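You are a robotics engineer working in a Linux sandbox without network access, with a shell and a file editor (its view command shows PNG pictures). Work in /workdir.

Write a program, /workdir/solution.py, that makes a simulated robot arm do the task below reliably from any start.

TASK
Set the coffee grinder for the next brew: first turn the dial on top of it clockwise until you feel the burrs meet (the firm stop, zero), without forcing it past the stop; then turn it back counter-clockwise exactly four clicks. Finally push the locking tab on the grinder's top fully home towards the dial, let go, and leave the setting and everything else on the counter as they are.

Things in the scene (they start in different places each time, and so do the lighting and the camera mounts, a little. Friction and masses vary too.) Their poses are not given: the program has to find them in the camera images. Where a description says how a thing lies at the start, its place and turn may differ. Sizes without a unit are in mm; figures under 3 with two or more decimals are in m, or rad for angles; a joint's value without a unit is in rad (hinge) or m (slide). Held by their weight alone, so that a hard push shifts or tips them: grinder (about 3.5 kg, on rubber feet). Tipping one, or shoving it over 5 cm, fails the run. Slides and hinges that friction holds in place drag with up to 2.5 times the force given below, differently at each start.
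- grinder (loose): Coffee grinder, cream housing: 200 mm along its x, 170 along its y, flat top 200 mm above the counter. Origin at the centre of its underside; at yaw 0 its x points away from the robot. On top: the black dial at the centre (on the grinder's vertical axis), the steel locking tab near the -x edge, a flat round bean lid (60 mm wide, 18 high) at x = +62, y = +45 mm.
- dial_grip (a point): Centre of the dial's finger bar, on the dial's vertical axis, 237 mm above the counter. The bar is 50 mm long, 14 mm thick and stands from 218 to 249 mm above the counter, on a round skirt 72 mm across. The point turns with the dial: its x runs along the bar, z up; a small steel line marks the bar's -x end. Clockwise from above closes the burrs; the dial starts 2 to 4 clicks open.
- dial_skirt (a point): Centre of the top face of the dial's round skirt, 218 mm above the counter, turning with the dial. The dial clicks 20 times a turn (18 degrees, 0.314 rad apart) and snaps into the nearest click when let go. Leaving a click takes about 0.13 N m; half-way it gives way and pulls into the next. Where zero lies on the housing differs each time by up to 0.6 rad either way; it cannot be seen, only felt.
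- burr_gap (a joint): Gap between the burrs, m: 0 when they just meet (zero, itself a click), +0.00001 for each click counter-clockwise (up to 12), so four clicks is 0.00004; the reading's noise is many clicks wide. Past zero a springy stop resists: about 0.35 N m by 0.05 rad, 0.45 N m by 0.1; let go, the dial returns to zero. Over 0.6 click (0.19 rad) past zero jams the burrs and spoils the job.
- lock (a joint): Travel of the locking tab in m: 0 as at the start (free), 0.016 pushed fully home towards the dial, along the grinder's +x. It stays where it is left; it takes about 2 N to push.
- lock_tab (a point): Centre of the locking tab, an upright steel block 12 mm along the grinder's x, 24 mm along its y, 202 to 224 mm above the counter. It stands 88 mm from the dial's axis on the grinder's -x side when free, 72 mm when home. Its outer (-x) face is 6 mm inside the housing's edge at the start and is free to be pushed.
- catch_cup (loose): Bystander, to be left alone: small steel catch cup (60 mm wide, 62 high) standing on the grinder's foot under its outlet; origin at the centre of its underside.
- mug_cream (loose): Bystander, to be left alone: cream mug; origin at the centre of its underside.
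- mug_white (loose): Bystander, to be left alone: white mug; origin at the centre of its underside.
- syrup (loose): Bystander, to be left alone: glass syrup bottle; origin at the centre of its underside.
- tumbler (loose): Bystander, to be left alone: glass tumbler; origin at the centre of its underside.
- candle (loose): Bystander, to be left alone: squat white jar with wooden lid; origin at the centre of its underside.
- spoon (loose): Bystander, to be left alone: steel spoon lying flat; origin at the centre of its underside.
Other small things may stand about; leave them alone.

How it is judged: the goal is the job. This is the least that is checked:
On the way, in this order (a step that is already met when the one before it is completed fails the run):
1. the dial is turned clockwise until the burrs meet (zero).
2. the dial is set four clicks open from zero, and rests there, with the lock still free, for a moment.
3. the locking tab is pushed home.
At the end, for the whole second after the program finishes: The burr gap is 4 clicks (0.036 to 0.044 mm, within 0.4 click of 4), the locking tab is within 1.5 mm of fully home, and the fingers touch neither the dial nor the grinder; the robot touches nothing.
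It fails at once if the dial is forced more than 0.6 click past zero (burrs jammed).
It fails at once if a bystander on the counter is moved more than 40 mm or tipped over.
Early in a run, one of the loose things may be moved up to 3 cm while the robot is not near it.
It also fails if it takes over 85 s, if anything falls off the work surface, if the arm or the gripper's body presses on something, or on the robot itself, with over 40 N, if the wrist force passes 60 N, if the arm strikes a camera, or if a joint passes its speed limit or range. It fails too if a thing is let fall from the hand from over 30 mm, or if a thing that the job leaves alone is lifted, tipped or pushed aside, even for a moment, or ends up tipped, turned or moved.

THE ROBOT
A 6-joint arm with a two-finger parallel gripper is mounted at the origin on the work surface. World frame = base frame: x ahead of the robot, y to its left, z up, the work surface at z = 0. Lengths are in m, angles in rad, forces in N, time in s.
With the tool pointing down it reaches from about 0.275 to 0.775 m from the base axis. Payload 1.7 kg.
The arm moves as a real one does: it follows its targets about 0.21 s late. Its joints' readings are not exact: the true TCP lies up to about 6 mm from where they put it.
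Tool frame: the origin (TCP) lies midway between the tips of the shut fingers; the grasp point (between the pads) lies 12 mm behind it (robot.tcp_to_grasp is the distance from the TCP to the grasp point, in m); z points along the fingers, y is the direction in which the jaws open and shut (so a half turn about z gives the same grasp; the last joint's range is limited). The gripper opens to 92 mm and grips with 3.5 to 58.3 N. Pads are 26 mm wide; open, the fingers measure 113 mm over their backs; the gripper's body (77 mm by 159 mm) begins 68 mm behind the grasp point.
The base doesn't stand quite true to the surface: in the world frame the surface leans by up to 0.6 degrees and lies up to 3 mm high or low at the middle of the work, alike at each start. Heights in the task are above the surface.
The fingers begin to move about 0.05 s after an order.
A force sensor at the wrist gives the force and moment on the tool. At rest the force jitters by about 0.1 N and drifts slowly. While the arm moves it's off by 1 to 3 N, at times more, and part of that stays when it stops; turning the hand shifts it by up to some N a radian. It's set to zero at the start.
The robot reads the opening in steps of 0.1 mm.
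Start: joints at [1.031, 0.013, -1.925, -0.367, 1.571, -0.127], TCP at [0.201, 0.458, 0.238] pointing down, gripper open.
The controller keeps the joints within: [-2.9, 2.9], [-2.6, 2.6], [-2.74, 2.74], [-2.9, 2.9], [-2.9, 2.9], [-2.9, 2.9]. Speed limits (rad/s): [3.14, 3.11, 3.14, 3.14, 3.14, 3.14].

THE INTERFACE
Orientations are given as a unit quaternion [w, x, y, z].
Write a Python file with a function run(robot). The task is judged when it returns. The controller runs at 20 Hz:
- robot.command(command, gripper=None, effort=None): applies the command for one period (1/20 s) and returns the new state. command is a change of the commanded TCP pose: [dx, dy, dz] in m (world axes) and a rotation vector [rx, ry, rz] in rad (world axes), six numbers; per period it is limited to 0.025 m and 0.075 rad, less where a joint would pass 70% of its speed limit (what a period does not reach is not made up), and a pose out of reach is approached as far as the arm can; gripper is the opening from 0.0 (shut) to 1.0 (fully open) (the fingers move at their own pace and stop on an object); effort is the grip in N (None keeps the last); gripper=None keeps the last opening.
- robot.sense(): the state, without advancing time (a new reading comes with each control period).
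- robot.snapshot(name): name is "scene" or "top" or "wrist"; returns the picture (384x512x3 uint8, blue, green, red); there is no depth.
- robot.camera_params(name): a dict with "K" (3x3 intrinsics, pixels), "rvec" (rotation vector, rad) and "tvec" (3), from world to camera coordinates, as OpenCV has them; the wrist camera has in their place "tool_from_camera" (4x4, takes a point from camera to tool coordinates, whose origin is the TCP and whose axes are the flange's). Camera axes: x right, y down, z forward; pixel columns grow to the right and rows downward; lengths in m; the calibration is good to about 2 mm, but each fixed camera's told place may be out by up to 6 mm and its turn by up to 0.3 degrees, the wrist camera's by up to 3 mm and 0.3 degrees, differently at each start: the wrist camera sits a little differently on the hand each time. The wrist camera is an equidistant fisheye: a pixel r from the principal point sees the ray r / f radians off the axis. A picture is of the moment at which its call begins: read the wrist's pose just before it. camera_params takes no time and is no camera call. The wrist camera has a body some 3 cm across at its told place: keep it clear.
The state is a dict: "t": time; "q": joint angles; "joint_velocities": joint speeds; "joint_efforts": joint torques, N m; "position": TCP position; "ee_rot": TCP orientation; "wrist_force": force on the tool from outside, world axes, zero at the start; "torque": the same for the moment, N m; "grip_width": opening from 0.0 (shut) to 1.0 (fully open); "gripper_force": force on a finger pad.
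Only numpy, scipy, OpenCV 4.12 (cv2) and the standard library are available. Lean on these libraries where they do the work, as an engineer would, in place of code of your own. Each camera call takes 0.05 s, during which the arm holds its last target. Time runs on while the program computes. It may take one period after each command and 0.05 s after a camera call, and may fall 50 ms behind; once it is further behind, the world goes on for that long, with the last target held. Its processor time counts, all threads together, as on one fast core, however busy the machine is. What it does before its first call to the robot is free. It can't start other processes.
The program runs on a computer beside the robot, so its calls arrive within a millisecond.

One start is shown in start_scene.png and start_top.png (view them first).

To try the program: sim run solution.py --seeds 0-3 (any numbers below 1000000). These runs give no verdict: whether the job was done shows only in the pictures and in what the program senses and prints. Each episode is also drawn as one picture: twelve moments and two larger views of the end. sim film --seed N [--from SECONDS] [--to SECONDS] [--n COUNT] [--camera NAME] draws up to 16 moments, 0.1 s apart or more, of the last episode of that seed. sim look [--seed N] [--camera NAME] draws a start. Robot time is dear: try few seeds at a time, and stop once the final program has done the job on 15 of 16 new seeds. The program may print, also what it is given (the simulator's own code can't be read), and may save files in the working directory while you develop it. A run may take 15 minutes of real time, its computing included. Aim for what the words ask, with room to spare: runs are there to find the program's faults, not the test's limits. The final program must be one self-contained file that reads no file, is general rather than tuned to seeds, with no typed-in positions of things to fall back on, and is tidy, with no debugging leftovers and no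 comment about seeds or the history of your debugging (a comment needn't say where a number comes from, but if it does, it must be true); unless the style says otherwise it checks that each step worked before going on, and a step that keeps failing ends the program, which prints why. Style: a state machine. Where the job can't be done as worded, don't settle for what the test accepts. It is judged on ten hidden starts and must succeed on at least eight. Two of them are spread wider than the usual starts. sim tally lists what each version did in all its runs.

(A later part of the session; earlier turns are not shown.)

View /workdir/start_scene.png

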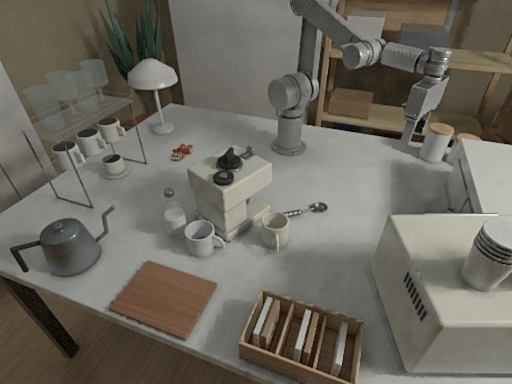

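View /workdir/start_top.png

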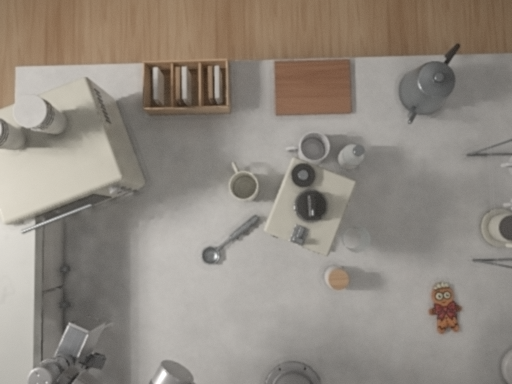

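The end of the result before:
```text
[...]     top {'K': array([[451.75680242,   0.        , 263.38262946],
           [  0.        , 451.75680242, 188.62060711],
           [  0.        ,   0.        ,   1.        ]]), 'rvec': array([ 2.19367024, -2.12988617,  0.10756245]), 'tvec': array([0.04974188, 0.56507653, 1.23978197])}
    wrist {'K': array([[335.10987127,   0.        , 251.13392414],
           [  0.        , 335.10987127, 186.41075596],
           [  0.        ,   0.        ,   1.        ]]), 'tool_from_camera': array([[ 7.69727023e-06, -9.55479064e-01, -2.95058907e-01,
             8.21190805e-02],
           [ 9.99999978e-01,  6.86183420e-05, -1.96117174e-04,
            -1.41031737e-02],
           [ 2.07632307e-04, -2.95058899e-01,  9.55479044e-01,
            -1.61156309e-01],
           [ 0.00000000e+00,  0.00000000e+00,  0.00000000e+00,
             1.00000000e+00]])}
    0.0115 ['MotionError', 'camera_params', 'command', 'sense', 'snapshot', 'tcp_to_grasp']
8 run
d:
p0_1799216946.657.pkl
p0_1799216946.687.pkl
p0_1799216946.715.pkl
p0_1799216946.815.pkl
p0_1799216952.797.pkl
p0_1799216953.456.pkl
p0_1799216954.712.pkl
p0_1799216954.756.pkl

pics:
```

```bash
cd /workdir; cat > v0.py <<'E'
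import pickle,glob,cv2,numpy as np
fs=sorted(glob.glob('d/p0_*'))
D=[pickle.load(open(f,'rb')) for f in fs]
ims=[cv2.resize(d['top'][90:330,180:420],None,fx=2,fy=2,interpolation=cv2.INTER_CUBIC) for d in D]
cv2.imwrite('v.png',np.vstack([np.hstack(ims[:4]),np.hstack(ims[4:])]))
cv2.imwrite('w.png',np.vstack([np.hstack([D[0]['wrist'],D[1]['scene']]),np.hstack([D[2]['scene'],D[3]['scene']])]))
E
python3 v0.py
```

View /workdir/v.png

View /workdir/w.png

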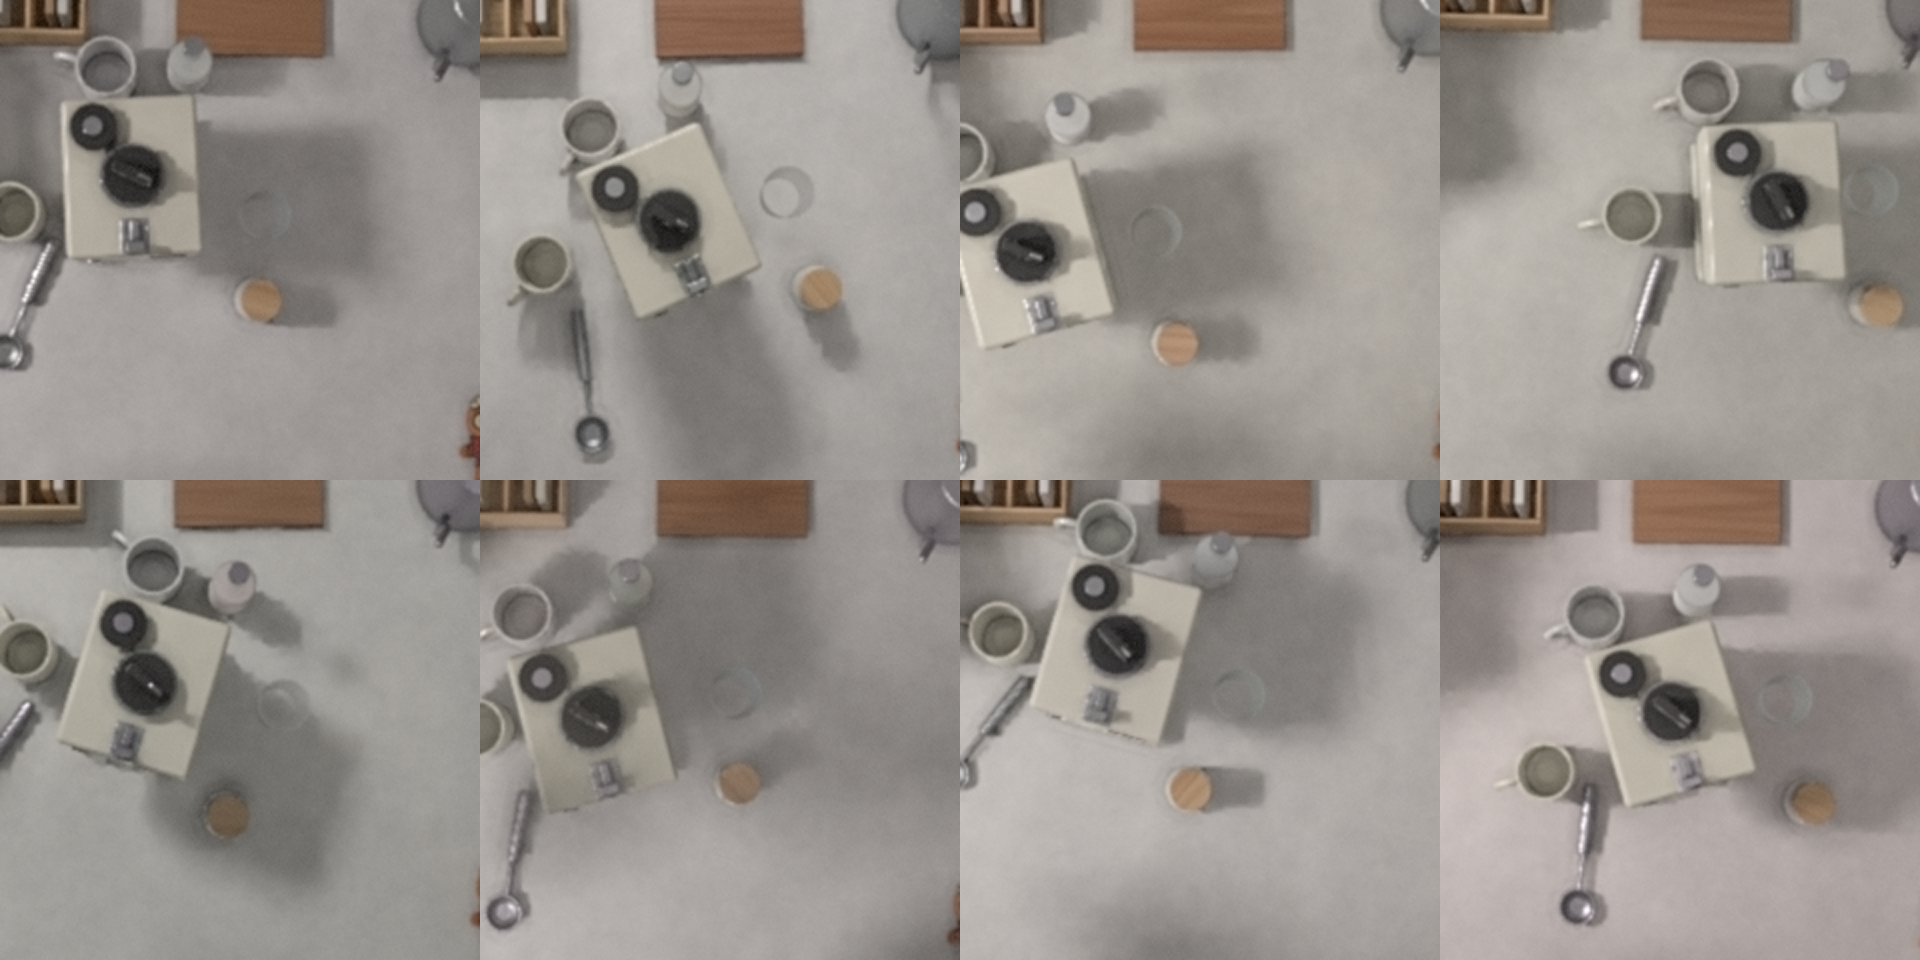

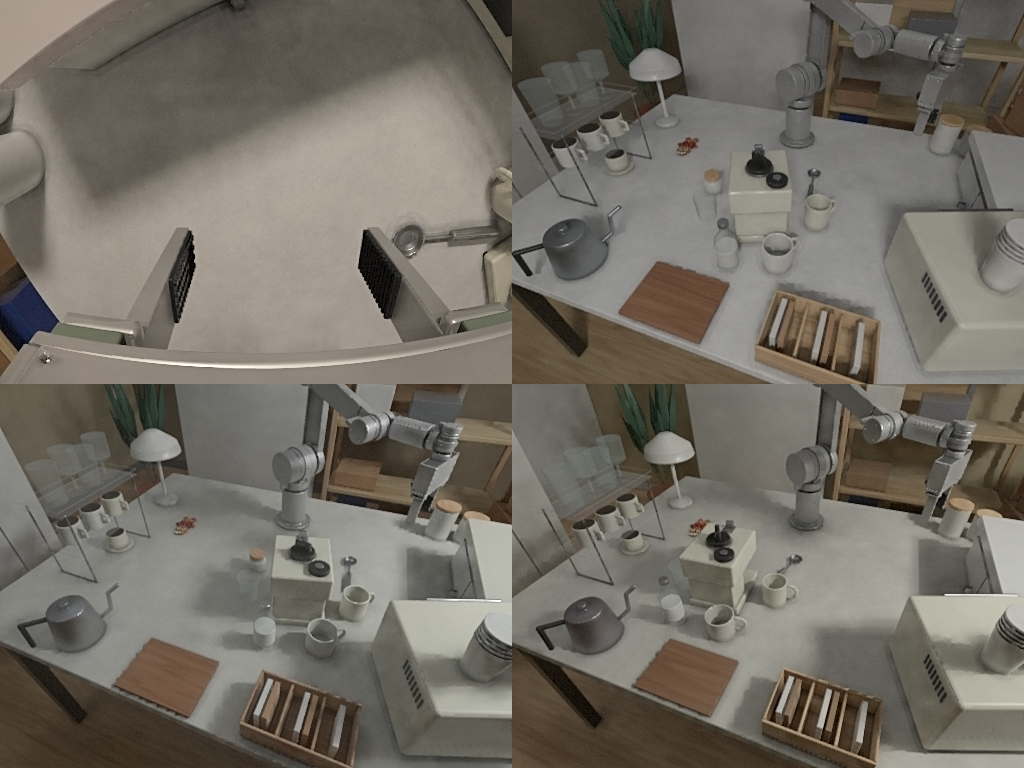

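```bash
cd /workdir; cat > lib0.py <<'E'
import numpy as np, cv2
from scipy.spatial.transform import Rotation as Rot
LID=np.array([.062,.045])
def top_find(img,p,dbg=False):
    res=.002; xs=np.arange(.2,.9,res); ys=np.arange(-.4,.4,res)
    X,Y=np.meshgrid(xs,ys,indexing='ij')
    P=np.stack([X,Y,np.full_like(X,.218)],-1)@Rot.from_rotvec(p['rvec']).as_matrix().T+p['tvec']
    uv=(P/P[...,2:])@p['K'].T
    g=np.log(cv2.cvtColor(img,cv2.COLOR_BGR2GRAY).astype(np.float32)+10)
    m=cv2.remap(g,uv[...,0].astype('f'),uv[...,1].astype('f'),cv2.INTER_LINEAR,borderMode=cv2.BORDER_REPLICATE)
    r=np.hypot(*np.mgrid[-30:31,-30:31])*res
    def ring(a,b):
        k=((r>=a)&(r<=b)).astype('f'); return cv2.filter2D(m,-1,k/k.sum())
    dial=ring(.039,.047)-ring(0,.034); lid=ring(.032,.038)-ring(.016,.028)
    i,j=np.unravel_index(dial.argmax(),dial.shape); c=np.array([xs[i],ys[j]])
    d=np.hypot(X-c[0],Y-c[1]); l=np.where(abs(d-np.hypot(*LID))<.006,lid,-9)
    a,b=np.unravel_index(l.argmax(),l.shape)
    yaw=np.arctan2(ys[b]-c[1],xs[a]-c[0])-np.arctan2(LID[1],LID[0])
    if dbg: print(c,yaw,dial.max(),l.max(),np.where(d>.12,dial,-9).max())
    return c,yaw
def R_of(s): return Rot.from_quat(s['ee_rot'],scalar_first=True)
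def down(y): return Rot.from_euler('z',y)*Rot.from_euler('x',np.pi)
class Arm:
    def __init__(s,r):
        s.r=r; st=r.sense(); s.p=st['position'].copy(); s.R=R_of(st); 
    def go(s,p,yaw,v=.25,w=1.,settle=10,**kw):
        p0=s.p.copy(); R0=s.R; rv=(down(yaw)*R0.inv()).as_rotvec(); p=np.array(p)
        n=int(max(np.linalg.norm(p-p0)/v,np.linalg.norm(rv)/w,.2)*1.5*20)+1
        for k in range(1,n+1):
            u=k/n; u=u*u*(3-2*u)
            pn=p0+(p-p0)*u; Rn=Rot.from_rotvec(rv*u)*R0
            st=s.r.command(np.r_[pn-s.p,(Rn*s.R.inv()).as_rotvec()],**kw); s.p=pn; s.R=Rn
        for k in range(settle): st=s.r.command(np.zeros(6))
        return st
E
python3 -c "
import pickle,glob,lib0
for f in sorted(glob.glob('d/p0_*')):
    d=pickle.load(open(f,'rb')); lib0.top_find(d['top'],d['top_p'],True)
"
(cat lib0.py; cat <<'E'
import pickle,time
def run(robot):
    out={'top':robot.snapshot('top'),'top_p':robot.camera_params('top'),'views':[],'wp':robot.camera_params('wrist')}
    c,yaw=top_find(out['top'],out['top_p'],True)
    a=Arm(robot)
    a.go(a.p+[0,0,.1],1.158,settle=0)
    for z,y,g in [(.32,yaw+np.pi/2,1),(.32,yaw,1),(.32,yaw-np.pi/2,1),(.28,yaw,1),(.28,yaw+1,0)]:
        s=a.go([*c,z],y,gripper=g,settle=14)
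        print(s['t'],s['position']-a.p,(R_of(s)*a.R.inv()).as_rotvec(),s['q'].round(2),s['wrist_force'].round(2),s['torque'].round(3))
        out['views'].append((s,robot.snapshot('wrist')))
    pickle.dump(out,open(f'd/p1_{c[0]:.3f}_{c[1]:.3f}.pkl','wb'))
E
) > probe1.py; sim run probe1.py --seeds 0-2; ls d pics
```

```text
[0.578 0.088] 0.06690168238491379 0.8053603 0.808166 0.41398764
[0.516 0.03 ] 0.39809581753156364 0.8560357 0.7559228 0.486794
[0.486 0.16 ] 0.28415369686563163 0.8657336 0.7605939 0.410614
[ 0.532 -0.142] 0.10307011334492777 0.8388157 0.80611753 0.38678598
[0.532 0.074] -0.2812977293778475 0.7875476 0.83362484 0.43628263
[0.504 0.106] 0.26821879075955457 0.59610605 0.62475157 0.38446856
[0.582 0.078] -0.24733021669942445 0.8500047 0.8299804 0.4249754
[ 0.508 -0.02 ] 0.30463992497406145 0.77948284 0.782845 0.3913064
seed 0: ran (17.19 s, 0.19 s of it while the program computed)
  peaks (forces smoothed over 0.04 s; joint_speed as a share of its limit): {'wrist_N': 0.72, 'joint_speed': 0.31}
  printed:
    [0.486 0.16 ] 0.28415369686563163 0.8675699 0.76244116 0.41124344
    4.0917 [-1.13126776e-05  2.82375706e-04  5.26404291e-04] [0.0011371  0.00023962 0.00015653] [ 0.19 -0.01 -1.68 -0.1   1.57 -1.66] [-0.88  0.24 -0.28] [-0.019  0.041 -0.018]
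    7.2417 [5.50147762e-04 4.80208925e-05 8.45240967e-04] [ 0.00043455 -0.00181416 -0.00041941] [ 0.19 -0.01 -1.68 -0.1   1.57 -0.09] [ 0.22  0.23 -0.34] [-0.003 -0.017 -0.02 ]
    10.3917 [ 0.000224   -0.0003006   0.00046917] [-0.00112153 -0.00036354 -0.00097719] [ 0.19 -0.01 -1.68 -0.1   1.57  1.48] [ 0.14 -1.36  0.06] [-0.086 -0.022 -0.017]
    13.5417 [5.34133298e-05 4.30585539e-04 5.66713319e-04] [ 6.05631201e-05 -1.23887835e-03  4.09353212e-04] [ 0.2   0.01 -1.79 -0.23  1.57 -0.09] [ 0.04 -0.29  0.05] [-0.002 -0.006  0.009]
    15.8417 [3.87900643e-06 6.85062534e-04 2.35639575e-04] [ 0.00108381 -0.00045775  0.00086617] [ 0.2   0.01 -1.79 -0.23  1.57 -1.09] [-0.03  0.17 -0.3 ] [-0.007 -0.024 -0.003]
seed 1: ran (17.82 s, 0.12 s of it while the program computed)
  peaks (forces smoothed over 0.04 s; joint_speed as a share of its limit): {'wrist_N': 0.71, 'joint_speed': 0.31}
  printed:
    [0.516 0.03 ] 0.39809581753156364 0.85378265 0.75381804 0.48391914
    4.725 [2.66935573e-05 2.93151857e-04 5.07335869e-04] [0.00113484 0.00038147 0.00013216] [-0.06  0.01 -1.66 -0.1   1.57 -2.03] [ 0.    0.56 -0.27] [-0.007 -0.007 -0.008]
    7.875 [2.89857477e-04 6.46120382e-05 2.47176978e-04] [ 0.00054319 -0.00068947 -0.00024175] [-0.06  0.01 -1.66 -0.1   1.57 -0.46] [-0.17  0.08  0.22] [-0.009 -0.014  0.001]
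    11.025 [ 1.67229400e-04 -3.07425271e-04  5.26024783e-05] [-0.0011303  -0.00019965 -0.00094344] [-0.06  0.01 -1.66 -0.1   1.57  1.11] [-0.27  0.89  0.05] [-0.029 -0.014  0.01 ]
    14.175 [0.000116   0.00043753 0.00062625] [ 0.00020139 -0.00128899  0.0003894 ] [-0.06  0.03 -1.77 -0.23  1.57 -0.46] [-0.14  0.41 -0.14] [-0.004 -0.007 -0.003]
    16.475 [0.00012692 0.00064187 0.00030237] [ 0.00116578 -0.00077864  0.0007246 ] [-0.06  0.03 -1.77 -0.23  1.57 -1.46] [-0.13  0.03  0.24] [-0.009 -0.007 -0.008]
seed 2: ran (17.86 s, 0.21 s of it while the program computed)
  peaks (forces smoothed over 0.04 s; joint_speed as a share of its limit): {'wrist_N': 0.72, 'joint_speed': 0.31}
  printed:
    [0.578 0.088] 0.06690168238491379 0.80310774 0.8073878 0.4184928
    4.8083 [5.29747715e-05 2.87533717e-04 5.40781403e-04] [ 0.00119559 -0.00011276  0.00012301] [ 0.04  0.22 -1.42 -0.07  1.57 -1.6 ] [0.64 0.3  0.22] [ 0.021  0.003 -0.005]
    7.9583 [ 3.79646361e-04 -3.81183113e-05  6.37351708e-04] [ 5.01291680e-05 -1.30130754e-03 -4.02410241e-04] [ 0.04  0.22 -1.42 -0.08  1.57 -0.02] [-0.35 -0.32 -0.06] [-0.019 -0.025 -0.014]
    11.1083 [ 0.00016879 -0.0003134   0.00062678] [-0.00117035 -0.00029603 -0.00086753] [ 0.04  0.22 -1.42 -0.07  1.57  1.55] [-0.17 -0.41 -0.03] [-0.025  0.008 -0.009]
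    14.2583 [0.00010052 0.00040501 0.00057052] [-0.00022181 -0.00123889  0.0002776 ] [ 0.04  0.24 -1.53 -0.2   1.57 -0.02] [ 0.26 -0.31 -0.25] [-0.013 -0.015  0.005]
    16.5083 [8.93742354e-05 6.78638179e-04 2.02906967e-04] [ 0.0009604  -0.00062928  0.00069751] [ 0.04  0.24 -1.53 -0.2   1.57 -1.02] [ 0.28 -0.21  0.23] [-0.018 -0.006  0.011]
seed 0 drawn, picture: /workdir/pics/film_11_0.png
seed 1 drawn, picture: /workdir/pics/film_11_1.png
seed 2 drawn, picture: /workdir/pics/film_11_2.png
3 run
d:
p0_1799216946.657.pkl
p0_1799216946.687.pkl
p0_1799216946.715.pkl
p0_1799216946.815.pkl
p0_1799216952.797.pkl
p0_1799216953.456.pkl
p0_1799216954.712.pkl
p0_1799216954.756.pkl
p1_0.486_0.160.pkl
p1_0.516_0.030.pkl
p1_0.578_0.088.pkl

pics:
film_11_0.png
film_11_1.png
film_11_2.png
```

```bash
cd /workdir; cat > v1.py <<'E'
import pickle,glob,cv2,numpy as np
D=[pickle.load(open(f,'rb')) for f in sorted(glob.glob('d/p1_*'))]
cv2.imwrite('v.png',np.vstack([np.hstack([d['views'][i][1] for i in (0,1,3,4)]) for d in D]))
E
python3 v1.py
```

View /workdir/v.png

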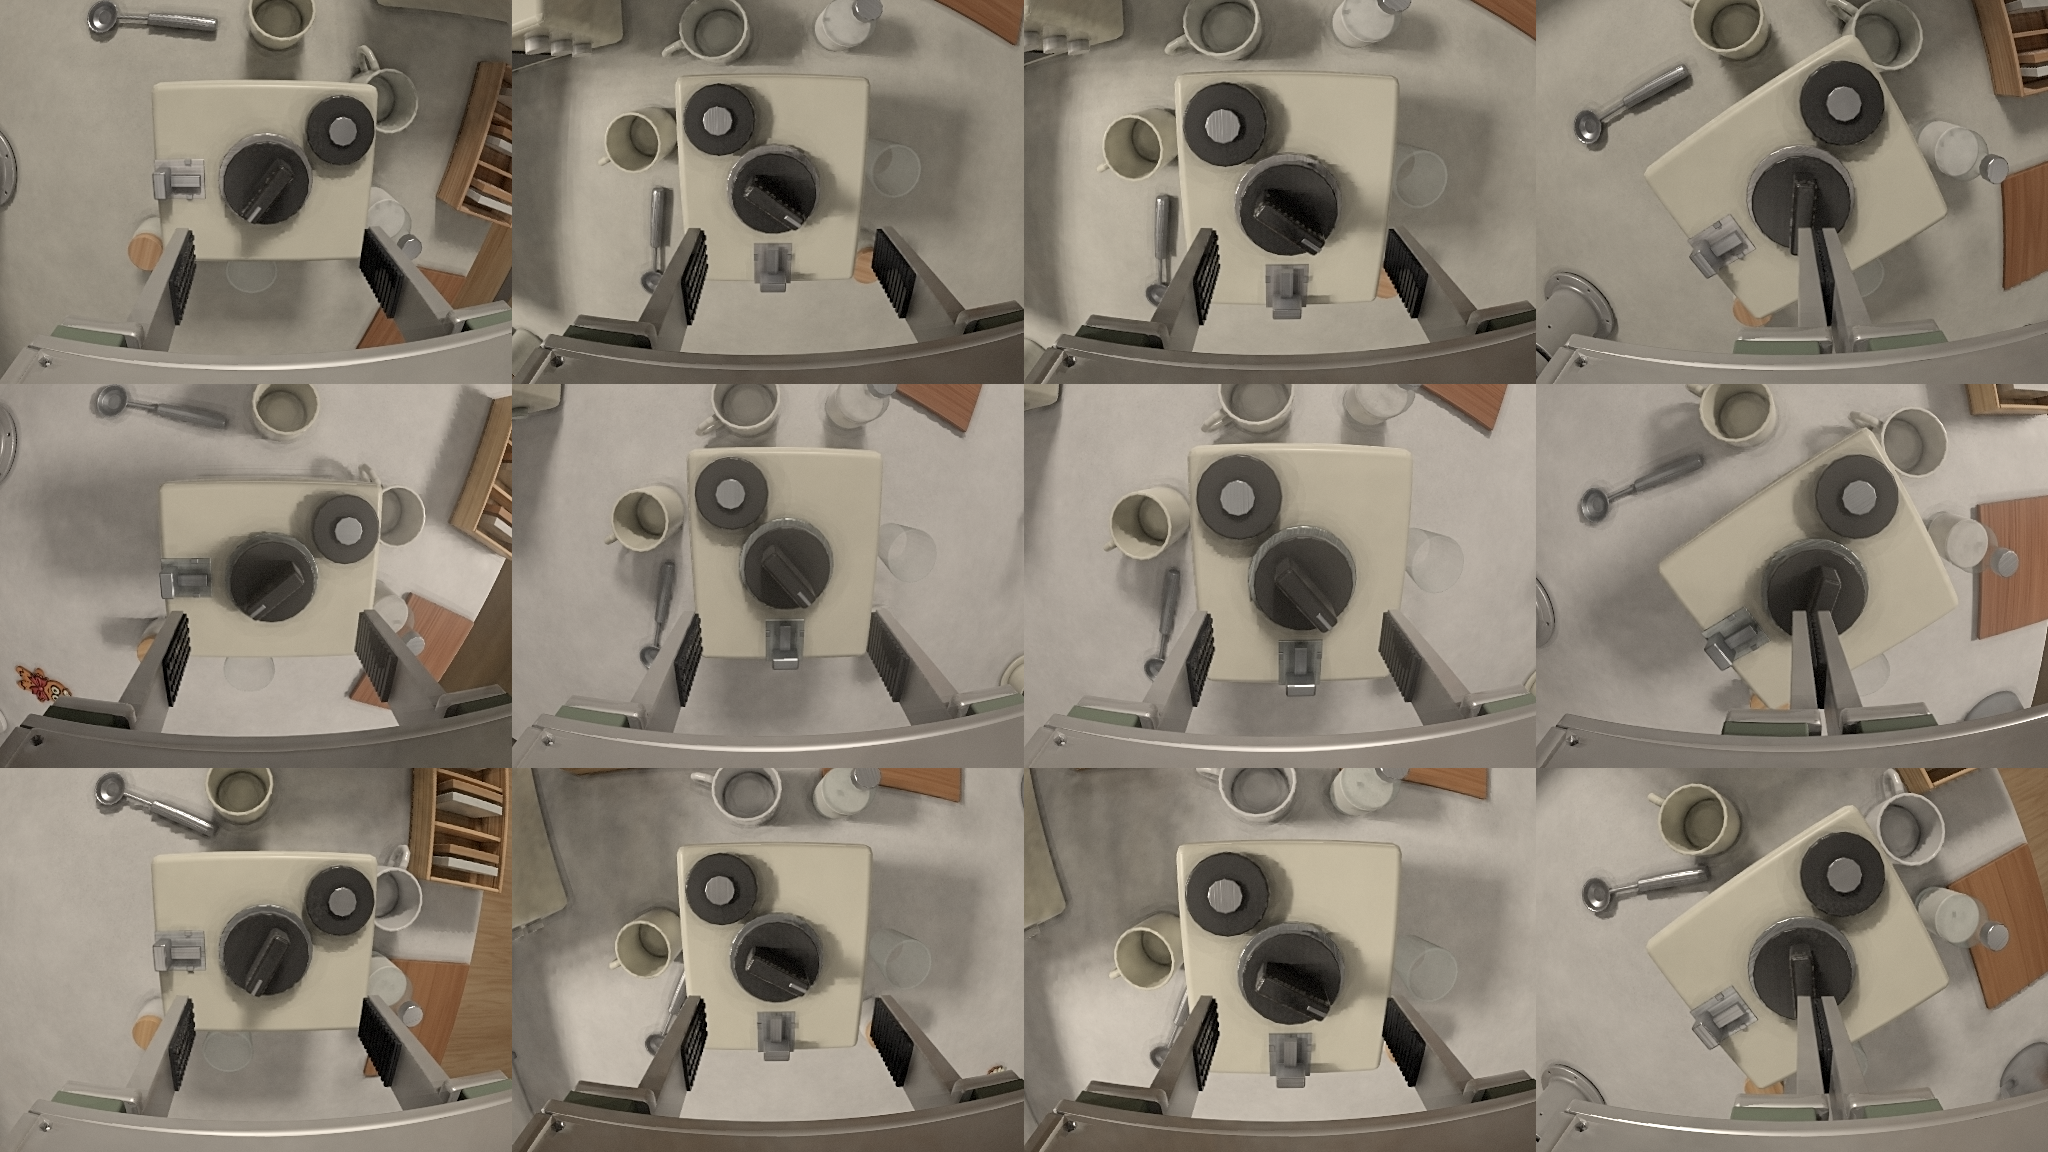

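```bash
cd /workdir; cat > v2.py <<'E'
import pickle,glob,cv2,numpy as np
from lib0 import *
def rect(s,img,wp,c,z,half,res,yaw=0):
    T=np.eye(4); T[:3,:3]=R_of(s).as_matrix(); T[:3,3]=s['position']; T=T@wp['tool_from_camera']
    a=np.arange(-half,half,res); U,V=np.meshgrid(a,-a)
    P=np.stack([c[0]+U*np.cos(yaw)-V*np.sin(yaw),c[1]+U*np.sin(yaw)+V*np.cos(yaw),0*U+z],-1)
    P=(P-T[:3,3])@T[:3,:3]; r=np.hypot(P[...,0],P[...,1]); th=np.arctan2(r,P[...,2]); K=wp['K']
    return cv2.remap(img,(K[0,2]+K[0,0]*th*P[...,0]/r).astype('f'),(K[1,2]+K[0,0]*th*P[...,1]/r).astype('f'),cv2.INTER_CUBIC)
if __name__=='__main__':
  D=[pickle.load(open(f,'rb')) for f in sorted(glob.glob('d/p1_*'))]
  rows=[];r2=[]
  for d in D:
    c,yaw=top_find(d['top'],d['top_p'])
    rows.append(np.hstack([rect(*d['views'][i],d['wp'],c,.218,.12,.0005,yaw) for i in range(4)]))
    r2.append(np.hstack([rect(*d['views'][i],d['wp'],c,.249,.048,.0002,yaw) for i in range(4)]))
  cv2.imwrite('v.png',np.vstack(rows)); cv2.imwrite('w.png',(255*(np.vstack(r2)/255)**.6).astype('u1'))
E
python3 v2.py
```

View /workdir/v.png

View /workdir/w.png

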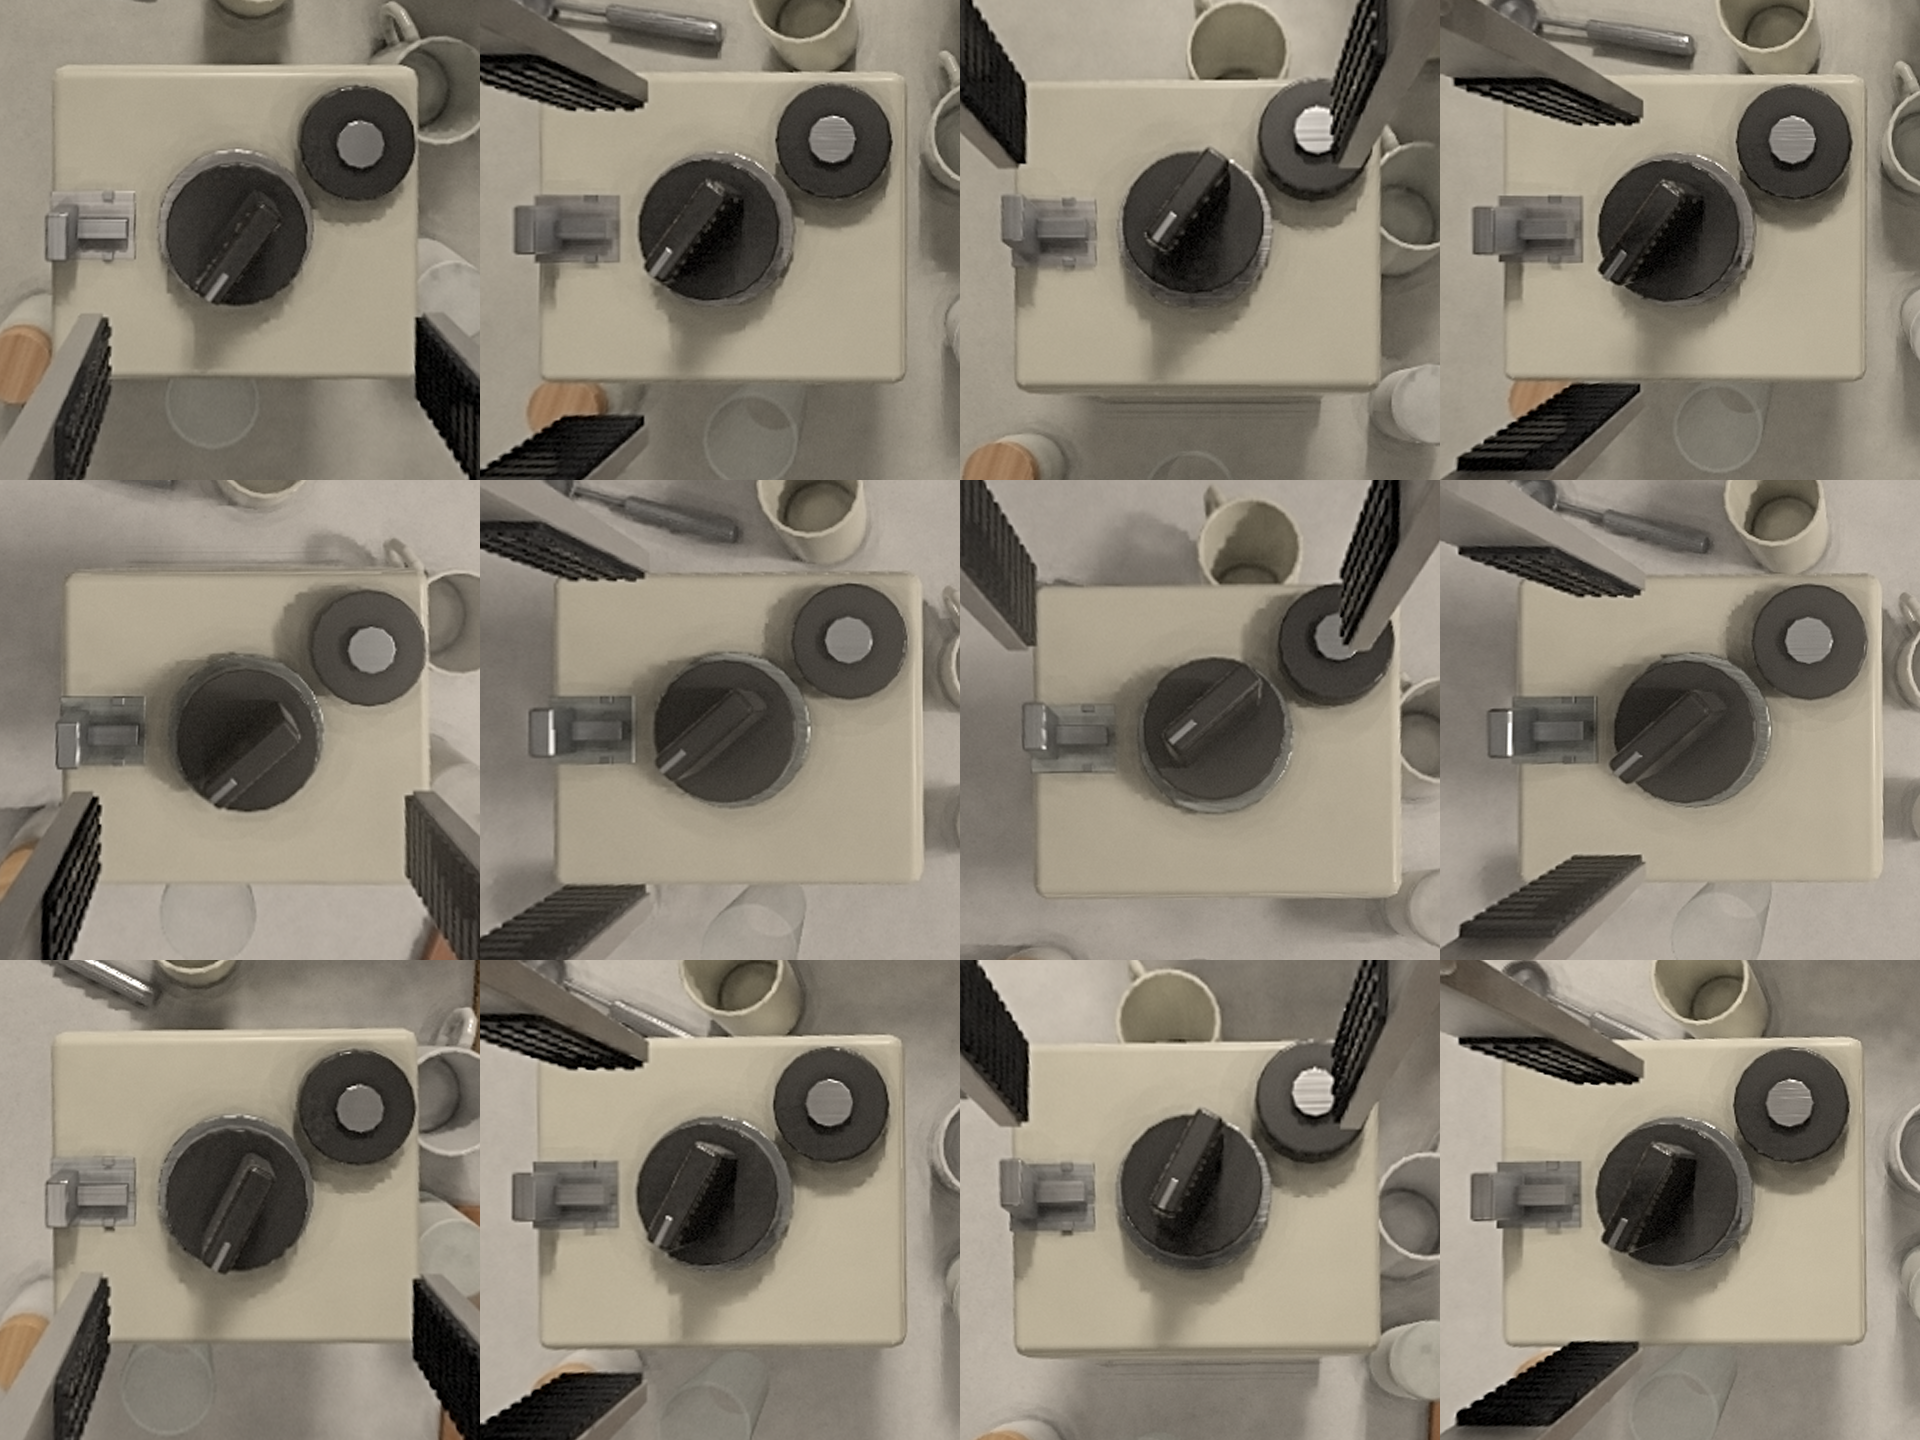

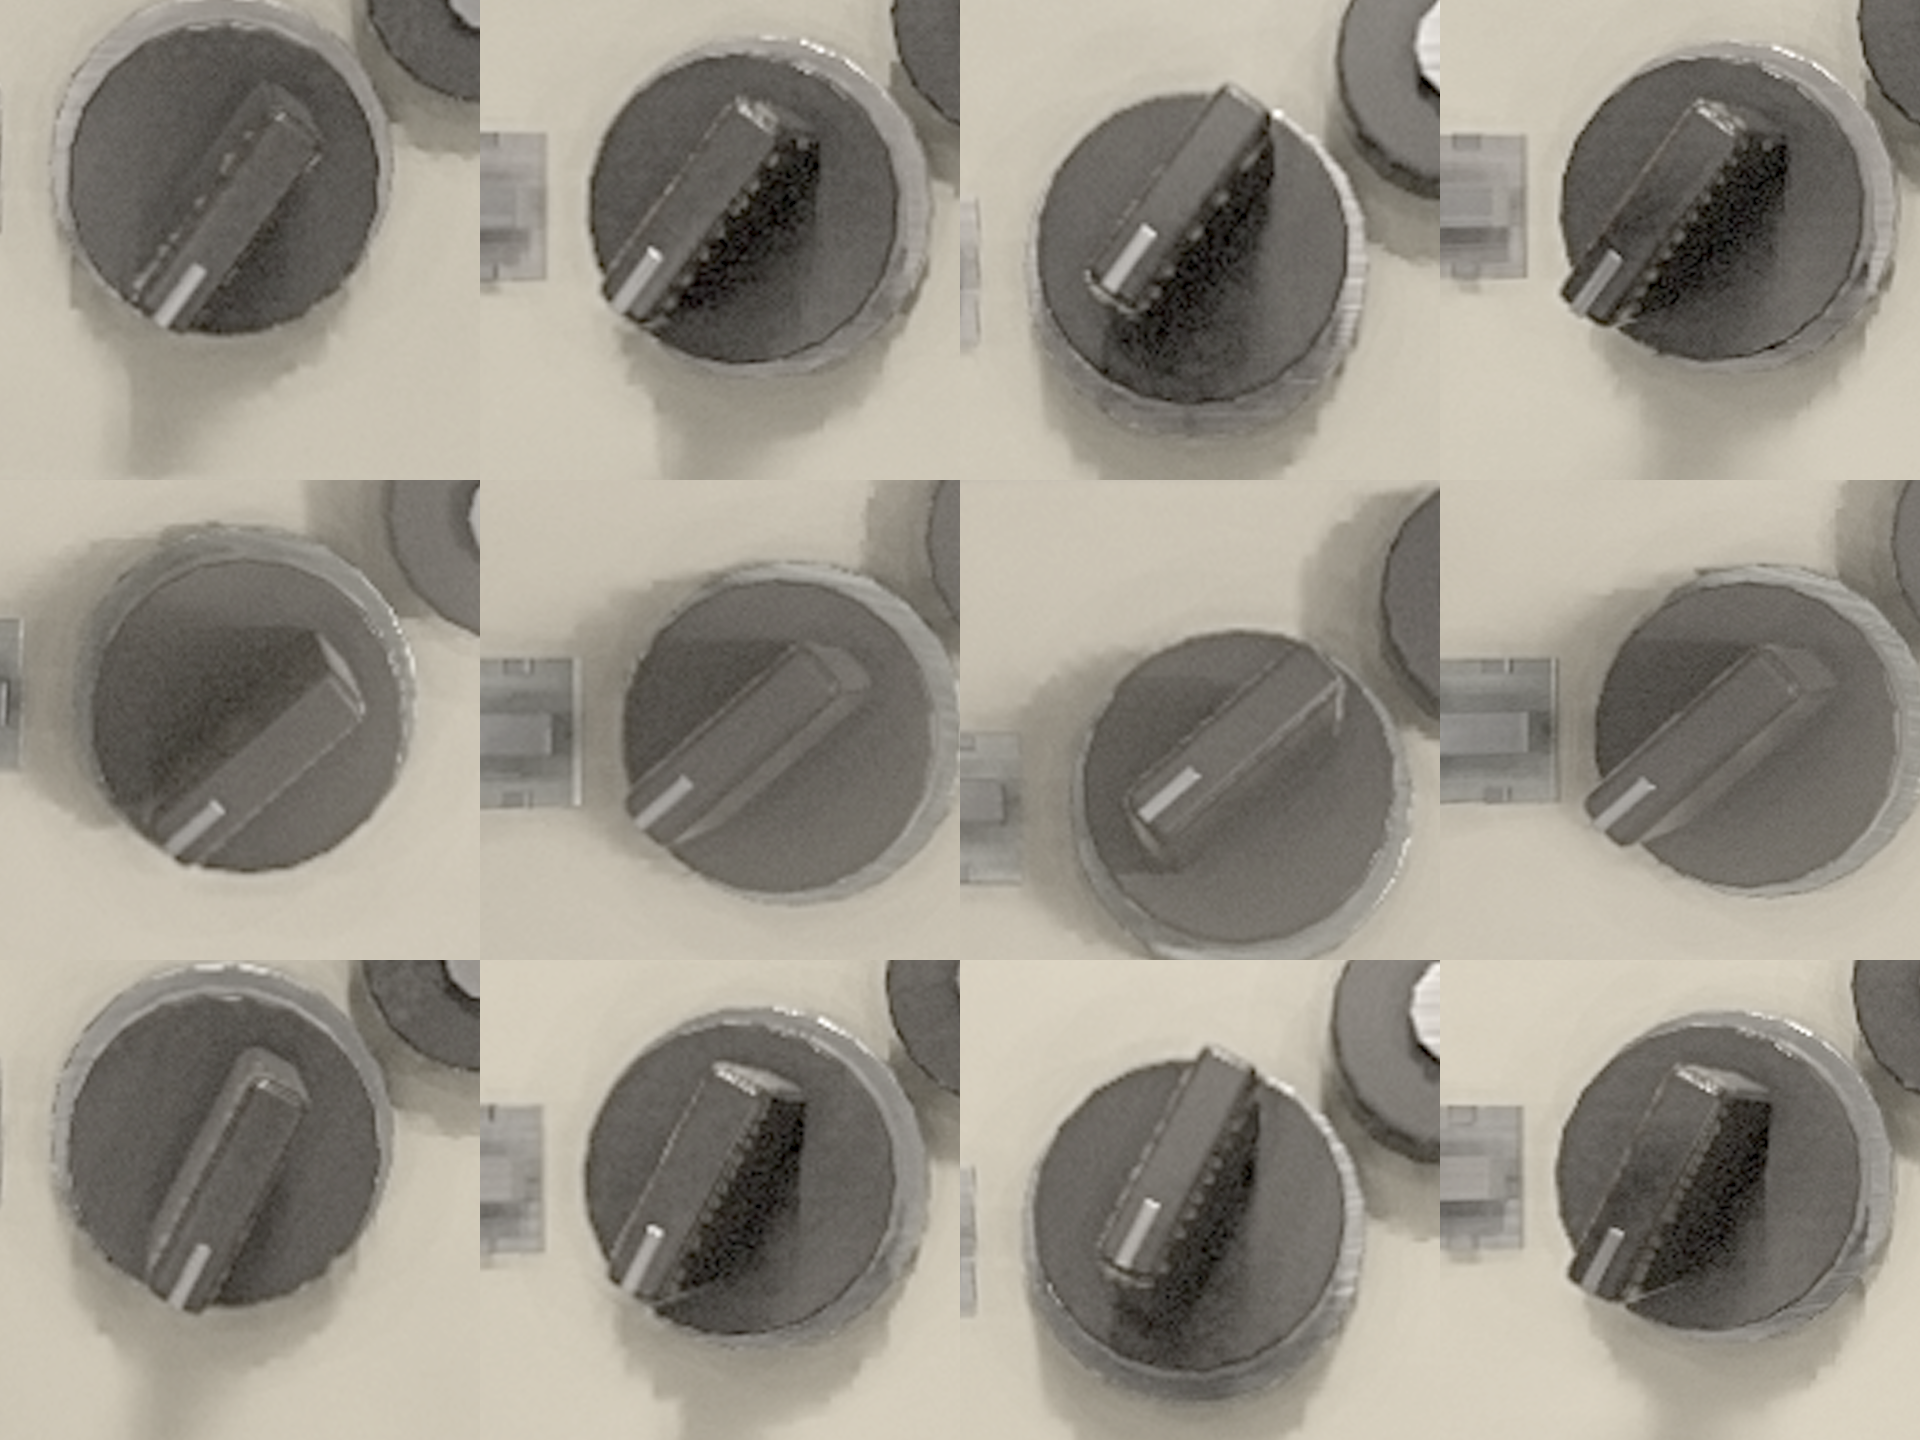

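```bash
cd /workdir; cat > vis.py <<'E'
import cv2
import numpy as np
from scipy.ndimage import gaussian_filter1d
from scipy.optimize import least_squares
from scipy.spatial.transform import Rotation

cv2.setNumThreads(1)

# Grinder geometry, m. Heights are above the counter.
SKIRT_Z, SKIRT_RADIUS = 0.218, 0.036
BAR_TOP_Z, BAR_THICKNESS = 0.249, 0.014
MARK_RADIUS = 0.017                       # dial axis to the middle of the steel line
LID_XY, LID_RADIUS = np.array([0.062, 0.045]), 0.030


class StepFailed(Exception):
    """A step's check did not pass; the message says why."""


def wrap(angle, period=2 * np.pi):
    return (angle + period / 2) % period - period / 2


def unit(angle):
    return np.stack([np.cos(angle), np.sin(angle)], axis=-1)


def bearing(vector):
    return np.arctan2(vector[1], vector[0])


def tool_rotation(state):
    return Rotation.from_quat(state["ee_rot"], scalar_first=True)


class View:
    """One picture, which can be sampled at world points."""

    def __init__(self, image, params, state):
        self.K = params["K"]
        self.fisheye = "tool_from_camera" in params
        if self.fisheye:
            mount, tool = params["tool_from_camera"], tool_rotation(state)
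            self.rotation = (tool.as_matrix() @ mount[:3, :3]).T
            self.shift = -self.rotation @ (state["position"] + tool.apply(mount[:3, 3]))
        else:
            self.rotation = Rotation.from_rotvec(params["rvec"]).as_matrix()
            self.shift = params["tvec"]
        self.shade = np.log(cv2.cvtColor(image, cv2.COLOR_BGR2GRAY).astype(np.float32) + 10)

    def sample(self, xy, z):
        """Log brightness at a 2-D array of points xy, all at height z."""
        ray = xy @ self.rotation[:, :2].T + z * self.rotation[:, 2] + self.shift
        if self.fisheye:
            off_axis = np.hypot(ray[..., 0], ray[..., 1]) + 1e-12
            scale = np.arctan2(off_axis, ray[..., 2]) / off_axis
        else:
            scale = 1 / ray[..., 2]
        pixel = ray[..., :2] * scale[..., None] * np.diag(self.K)[:2] + self.K[:2, 2]
        return cv2.remap(self.shade, pixel.astype(np.float32), None, cv2.INTER_LINEAR,
                         borderMode=cv2.BORDER_REPLICATE)


def grid(centre, half_size, step):
    offsets = np.arange(-round(half_size / step), round(half_size / step) + 1) * step
    return centre + np.stack(np.meshgrid(offsets, offsets, indexing="ij"), axis=-1)


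def find_discs(view, around, half_size):
    """Find the pair of dark discs, dial and lid. Returns their centres and the lesser contrast."""
    step = 0.002
    xy = grid(around, half_size, step)
    plan = view.sample(xy, SKIRT_Z)
    radius = np.linalg.norm(grid(0, 0.048, step), axis=-1)

    def ring_mean(inner, outer):
        ring = ((radius >= inner) & (radius <= outer)).astype(np.float32)
        return cv2.filter2D(plan, -1, ring / ring.sum())

    dial = ring_mean(0.039, 0.047) - ring_mean(0.0, 0.034)
    lid = ring_mean(0.032, 0.038) - ring_mean(0.016, 0.028)
    spacing = np.linalg.norm(LID_XY)
    peaks = np.argwhere(dial == cv2.dilate(dial, np.ones((21, 21), np.uint8)))
    pairs = []
    for peak in sorted(map(tuple, peaks), key=lambda p: -dial[p])[:5]:
        beside = np.abs(np.linalg.norm(xy - xy[peak], axis=-1) - spacing) < 0.006
        mate = np.unravel_index(np.where(beside, lid, -np.inf).argmax(), lid.shape)
        pairs.append((xy[peak], xy[mate], dial[peak], lid[mate]))
    dial_xy, lid_xy, *contrast = max(pairs, key=lambda pair: pair[2] + pair[3])
    return dial_xy, lid_xy, min(contrast)


def fit_rim(view, centre, radius):
    """Fit a circle to the rim of a dark disc. Returns centre, radius and the share of rim found."""
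    spokes = unit(np.linspace(0, 2 * np.pi, 120, endpoint=False))
    step = 0.0002
    for span in (0.005, 0.002):
        radii = radius + np.arange(-span, span, step)
        profiles = view.sample(centre + spokes[:, None] * radii[:, None], SKIRT_Z)
        rise = gaussian_filter1d(profiles, 2.5, axis=1, order=1, mode="nearest")
        rim = centre + spokes * radii[rise.argmax(axis=1), None]
        fit = least_squares(lambda c: np.linalg.norm(rim - c[:2], axis=1) - c[2],
                            [*centre, radius], loss="cauchy", f_scale=0.0003, x_scale=0.001)
        centre, radius = fit.x[:2], fit.x[2]
    return centre, radius, np.mean(np.abs(fit.fun) < 0.0007)


def find_mark(view, centre, bar_top_z):
    """Find the steel line on the bar. Returns its middle, its bearing and its contrast."""
    along, across = np.linspace(-0.005, 0.005, 9), np.array([-0.0035, -0.0005, 0.0005, 0.0035])

    def contrast(middles, angles):
        points = (middles[:, None, None] + unit(angles)[:, None, None] * along[:, None, None]
                  + unit(angles + np.pi / 2)[:, None, None] * across[:, None])
        shade = view.sample(points.reshape(len(angles), -1, 2), bar_top_z)
        shade = shade.reshape(len(angles), len(along), len(across))
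        ridge = shade[..., 1:3].mean(axis=2) - np.maximum(shade[..., 0], shade[..., 3])
        return ridge.mean(axis=1)

    angles, sideways = (a.ravel() for a in np.meshgrid(np.arange(-np.pi, np.pi, 0.02),
                                                      np.linspace(-0.003, 0.003, 13)))
    middles = centre + MARK_RADIUS * unit(angles) + sideways[:, None] * unit(angles + np.pi / 2)
    score = contrast(middles, angles)
    best = score.argmax()
    return middles[best], angles[best], score[best]
E
cat > t1.py <<'E'
import pickle,glob,time
from vis import *
np.set_printoptions(precision=4,suppress=True)
for f in sorted(glob.glob('d/p0_*')):
    d=pickle.load(open(f,'rb')); t=time.time();print(find_discs(View(d['top'],d['top_p'],None),np.array([.52,0]),.4),time.time()-t)
for f in sorted(glob.glob('d/p1_*')):
    d=pickle.load(open(f,'rb')); c0,l0,_=find_discs(View(d['top'],d['top_p'],None),np.array([.52,0]),.4)
    A=[];b=[]
    for s,im in d['views'][:4]:
        t=time.time()
        v=View(im,d['wp'],s); c,l,k=find_discs(v,c0,.14)
        c,r,q=fit_rim(v,c,.036); l,rl,ql=fit_rim(v,l,.030); m,a,ms=find_mark(v,c,.249)
        print(c,'r %.2f q %.2f'%(r*1e3,q),'lid r %.2f q %.2f d %.1f yaw %.3f'%(rl*1e3,ql,np.linalg.norm(l-c)*1e3,bearing(l-c)-bearing(LID_XY)),'mark %.3f %.3f %.2f'%(a,bearing(m-c),ms),'k %.2f'%k,'%.3f'%(time.time()-t))
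        R=tool_rotation(s).as_matrix()[:2,:2]; A.append(np.c_[np.eye(2),R]); b.append(c)
    A=np.vstack(A[:3]);b=np.hstack(b[:3]);x=np.linalg.lstsq(A,b)[0];print(x,(A@x-b)*1e3)
E
python3 t1.py
```

```text
(array([0.578, 0.088]), array([0.638, 0.138]), np.float32(0.8053603)) 0.23506522178649902
(array([0.516, 0.03 ]), array([0.556, 0.096]), np.float32(0.7559228)) 0.20023107528686523
(array([0.486, 0.16 ]), array([0.534, 0.222]), np.float32(0.7605939)) 0.21361398696899414
(array([ 0.532, -0.142]), array([ 0.59, -0.09]), np.float32(0.80611753)) 0.2127988338470459
(array([0.532, 0.074]), array([0.604, 0.1  ]), np.float32(0.7875476)) 0.22112655639648438
(array([0.504, 0.106]), array([0.552, 0.166]), np.float32(0.59610605)) 0.21789026260375977
(array([0.582, 0.078]), array([0.652, 0.106]), np.float32(0.8299804)) 0.21839284896850586
(array([ 0.508, -0.02 ]), array([0.554, 0.042]), np.float32(0.77948284)) 0.24793100357055664
[0.4832 0.1623] r 35.45 q 0.88 lid r 28.88 q 0.95 d 75.9 yaw 0.303 mark -1.922 -1.892 0.80 k 0.83 0.079
[0.479  0.1635] r 35.27 q 0.88 lid r 28.87 q 0.97 d 76.5 yaw 0.275 mark -1.942 -2.000 0.60 k 0.80 0.081
[0.48   0.1676] r 35.32 q 0.97 lid r 29.88 q 0.54 d 72.9 yaw 0.250 mark -1.902 -1.990 0.87 k 0.47 0.086
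[0.4791 0.1631] r 35.33 q 0.89 lid r 28.79 q 0.98 d 76.5 yaw 0.274 mark -1.922 -2.010 0.71 k 0.79 0.076
[ 0.4816  0.165  -0.003   0.0008] [-0.0158  0.0672 -0.0514 -0.0829  0.0672  0.0158]
[0.523  0.0221] r 35.61 q 0.87 lid r 29.12 q 0.88 d 76.0 yaw 0.423 mark -2.042 -2.012 0.61 k 0.51 0.071
[0.5201 0.0258] r 35.64 q 0.87 lid r 29.00 q 0.97 d 76.9 yaw 0.396 mark -2.002 -2.060 0.59 k 0.58 0.070
[0.524  0.0288] r 35.55 q 0.94 lid r 29.78 q 0.57 d 72.7 yaw 0.376 mark -2.002 -2.060 0.66 k 0.61 0.075
[0.5202 0.0257] r 35.55 q 0.84 lid r 28.94 q 0.98 d 76.7 yaw 0.394 mark -2.002 -2.060 0.59 k 0.59 0.077
[ 0.5235  0.0254 -0.0029 -0.0017] [ 0.009  -0.0377  0.0287  0.0466 -0.0377 -0.009 ]
[0.5759 0.088 ] r 35.48 q 0.87 lid r 29.01 q 0.93 d 76.1 yaw 0.094 mark -1.982 -1.982 0.75 k 0.82 0.071
[0.5712 0.0903] r 35.29 q 0.93 lid r 28.85 q 0.93 d 76.5 yaw 0.068 mark -1.942 -2.059 0.67 k 0.79 0.073
[0.5734 0.0914] r 38.27 q 0.57 lid r 29.63 q 0.58 d 74.6 yaw 0.084 mark -2.002 -2.148 0.54 k 0.50 0.095
[0.5712 0.0903] r 35.40 q 0.91 lid r 28.84 q 0.93 d 76.6 yaw 0.066 mark -1.982 -2.070 0.71 k 0.76 0.074
[ 0.5742  0.0902 -0.0022  0.0007] [-0.9139  0.0515  0.8619 -0.9654  0.052   0.9139]
```

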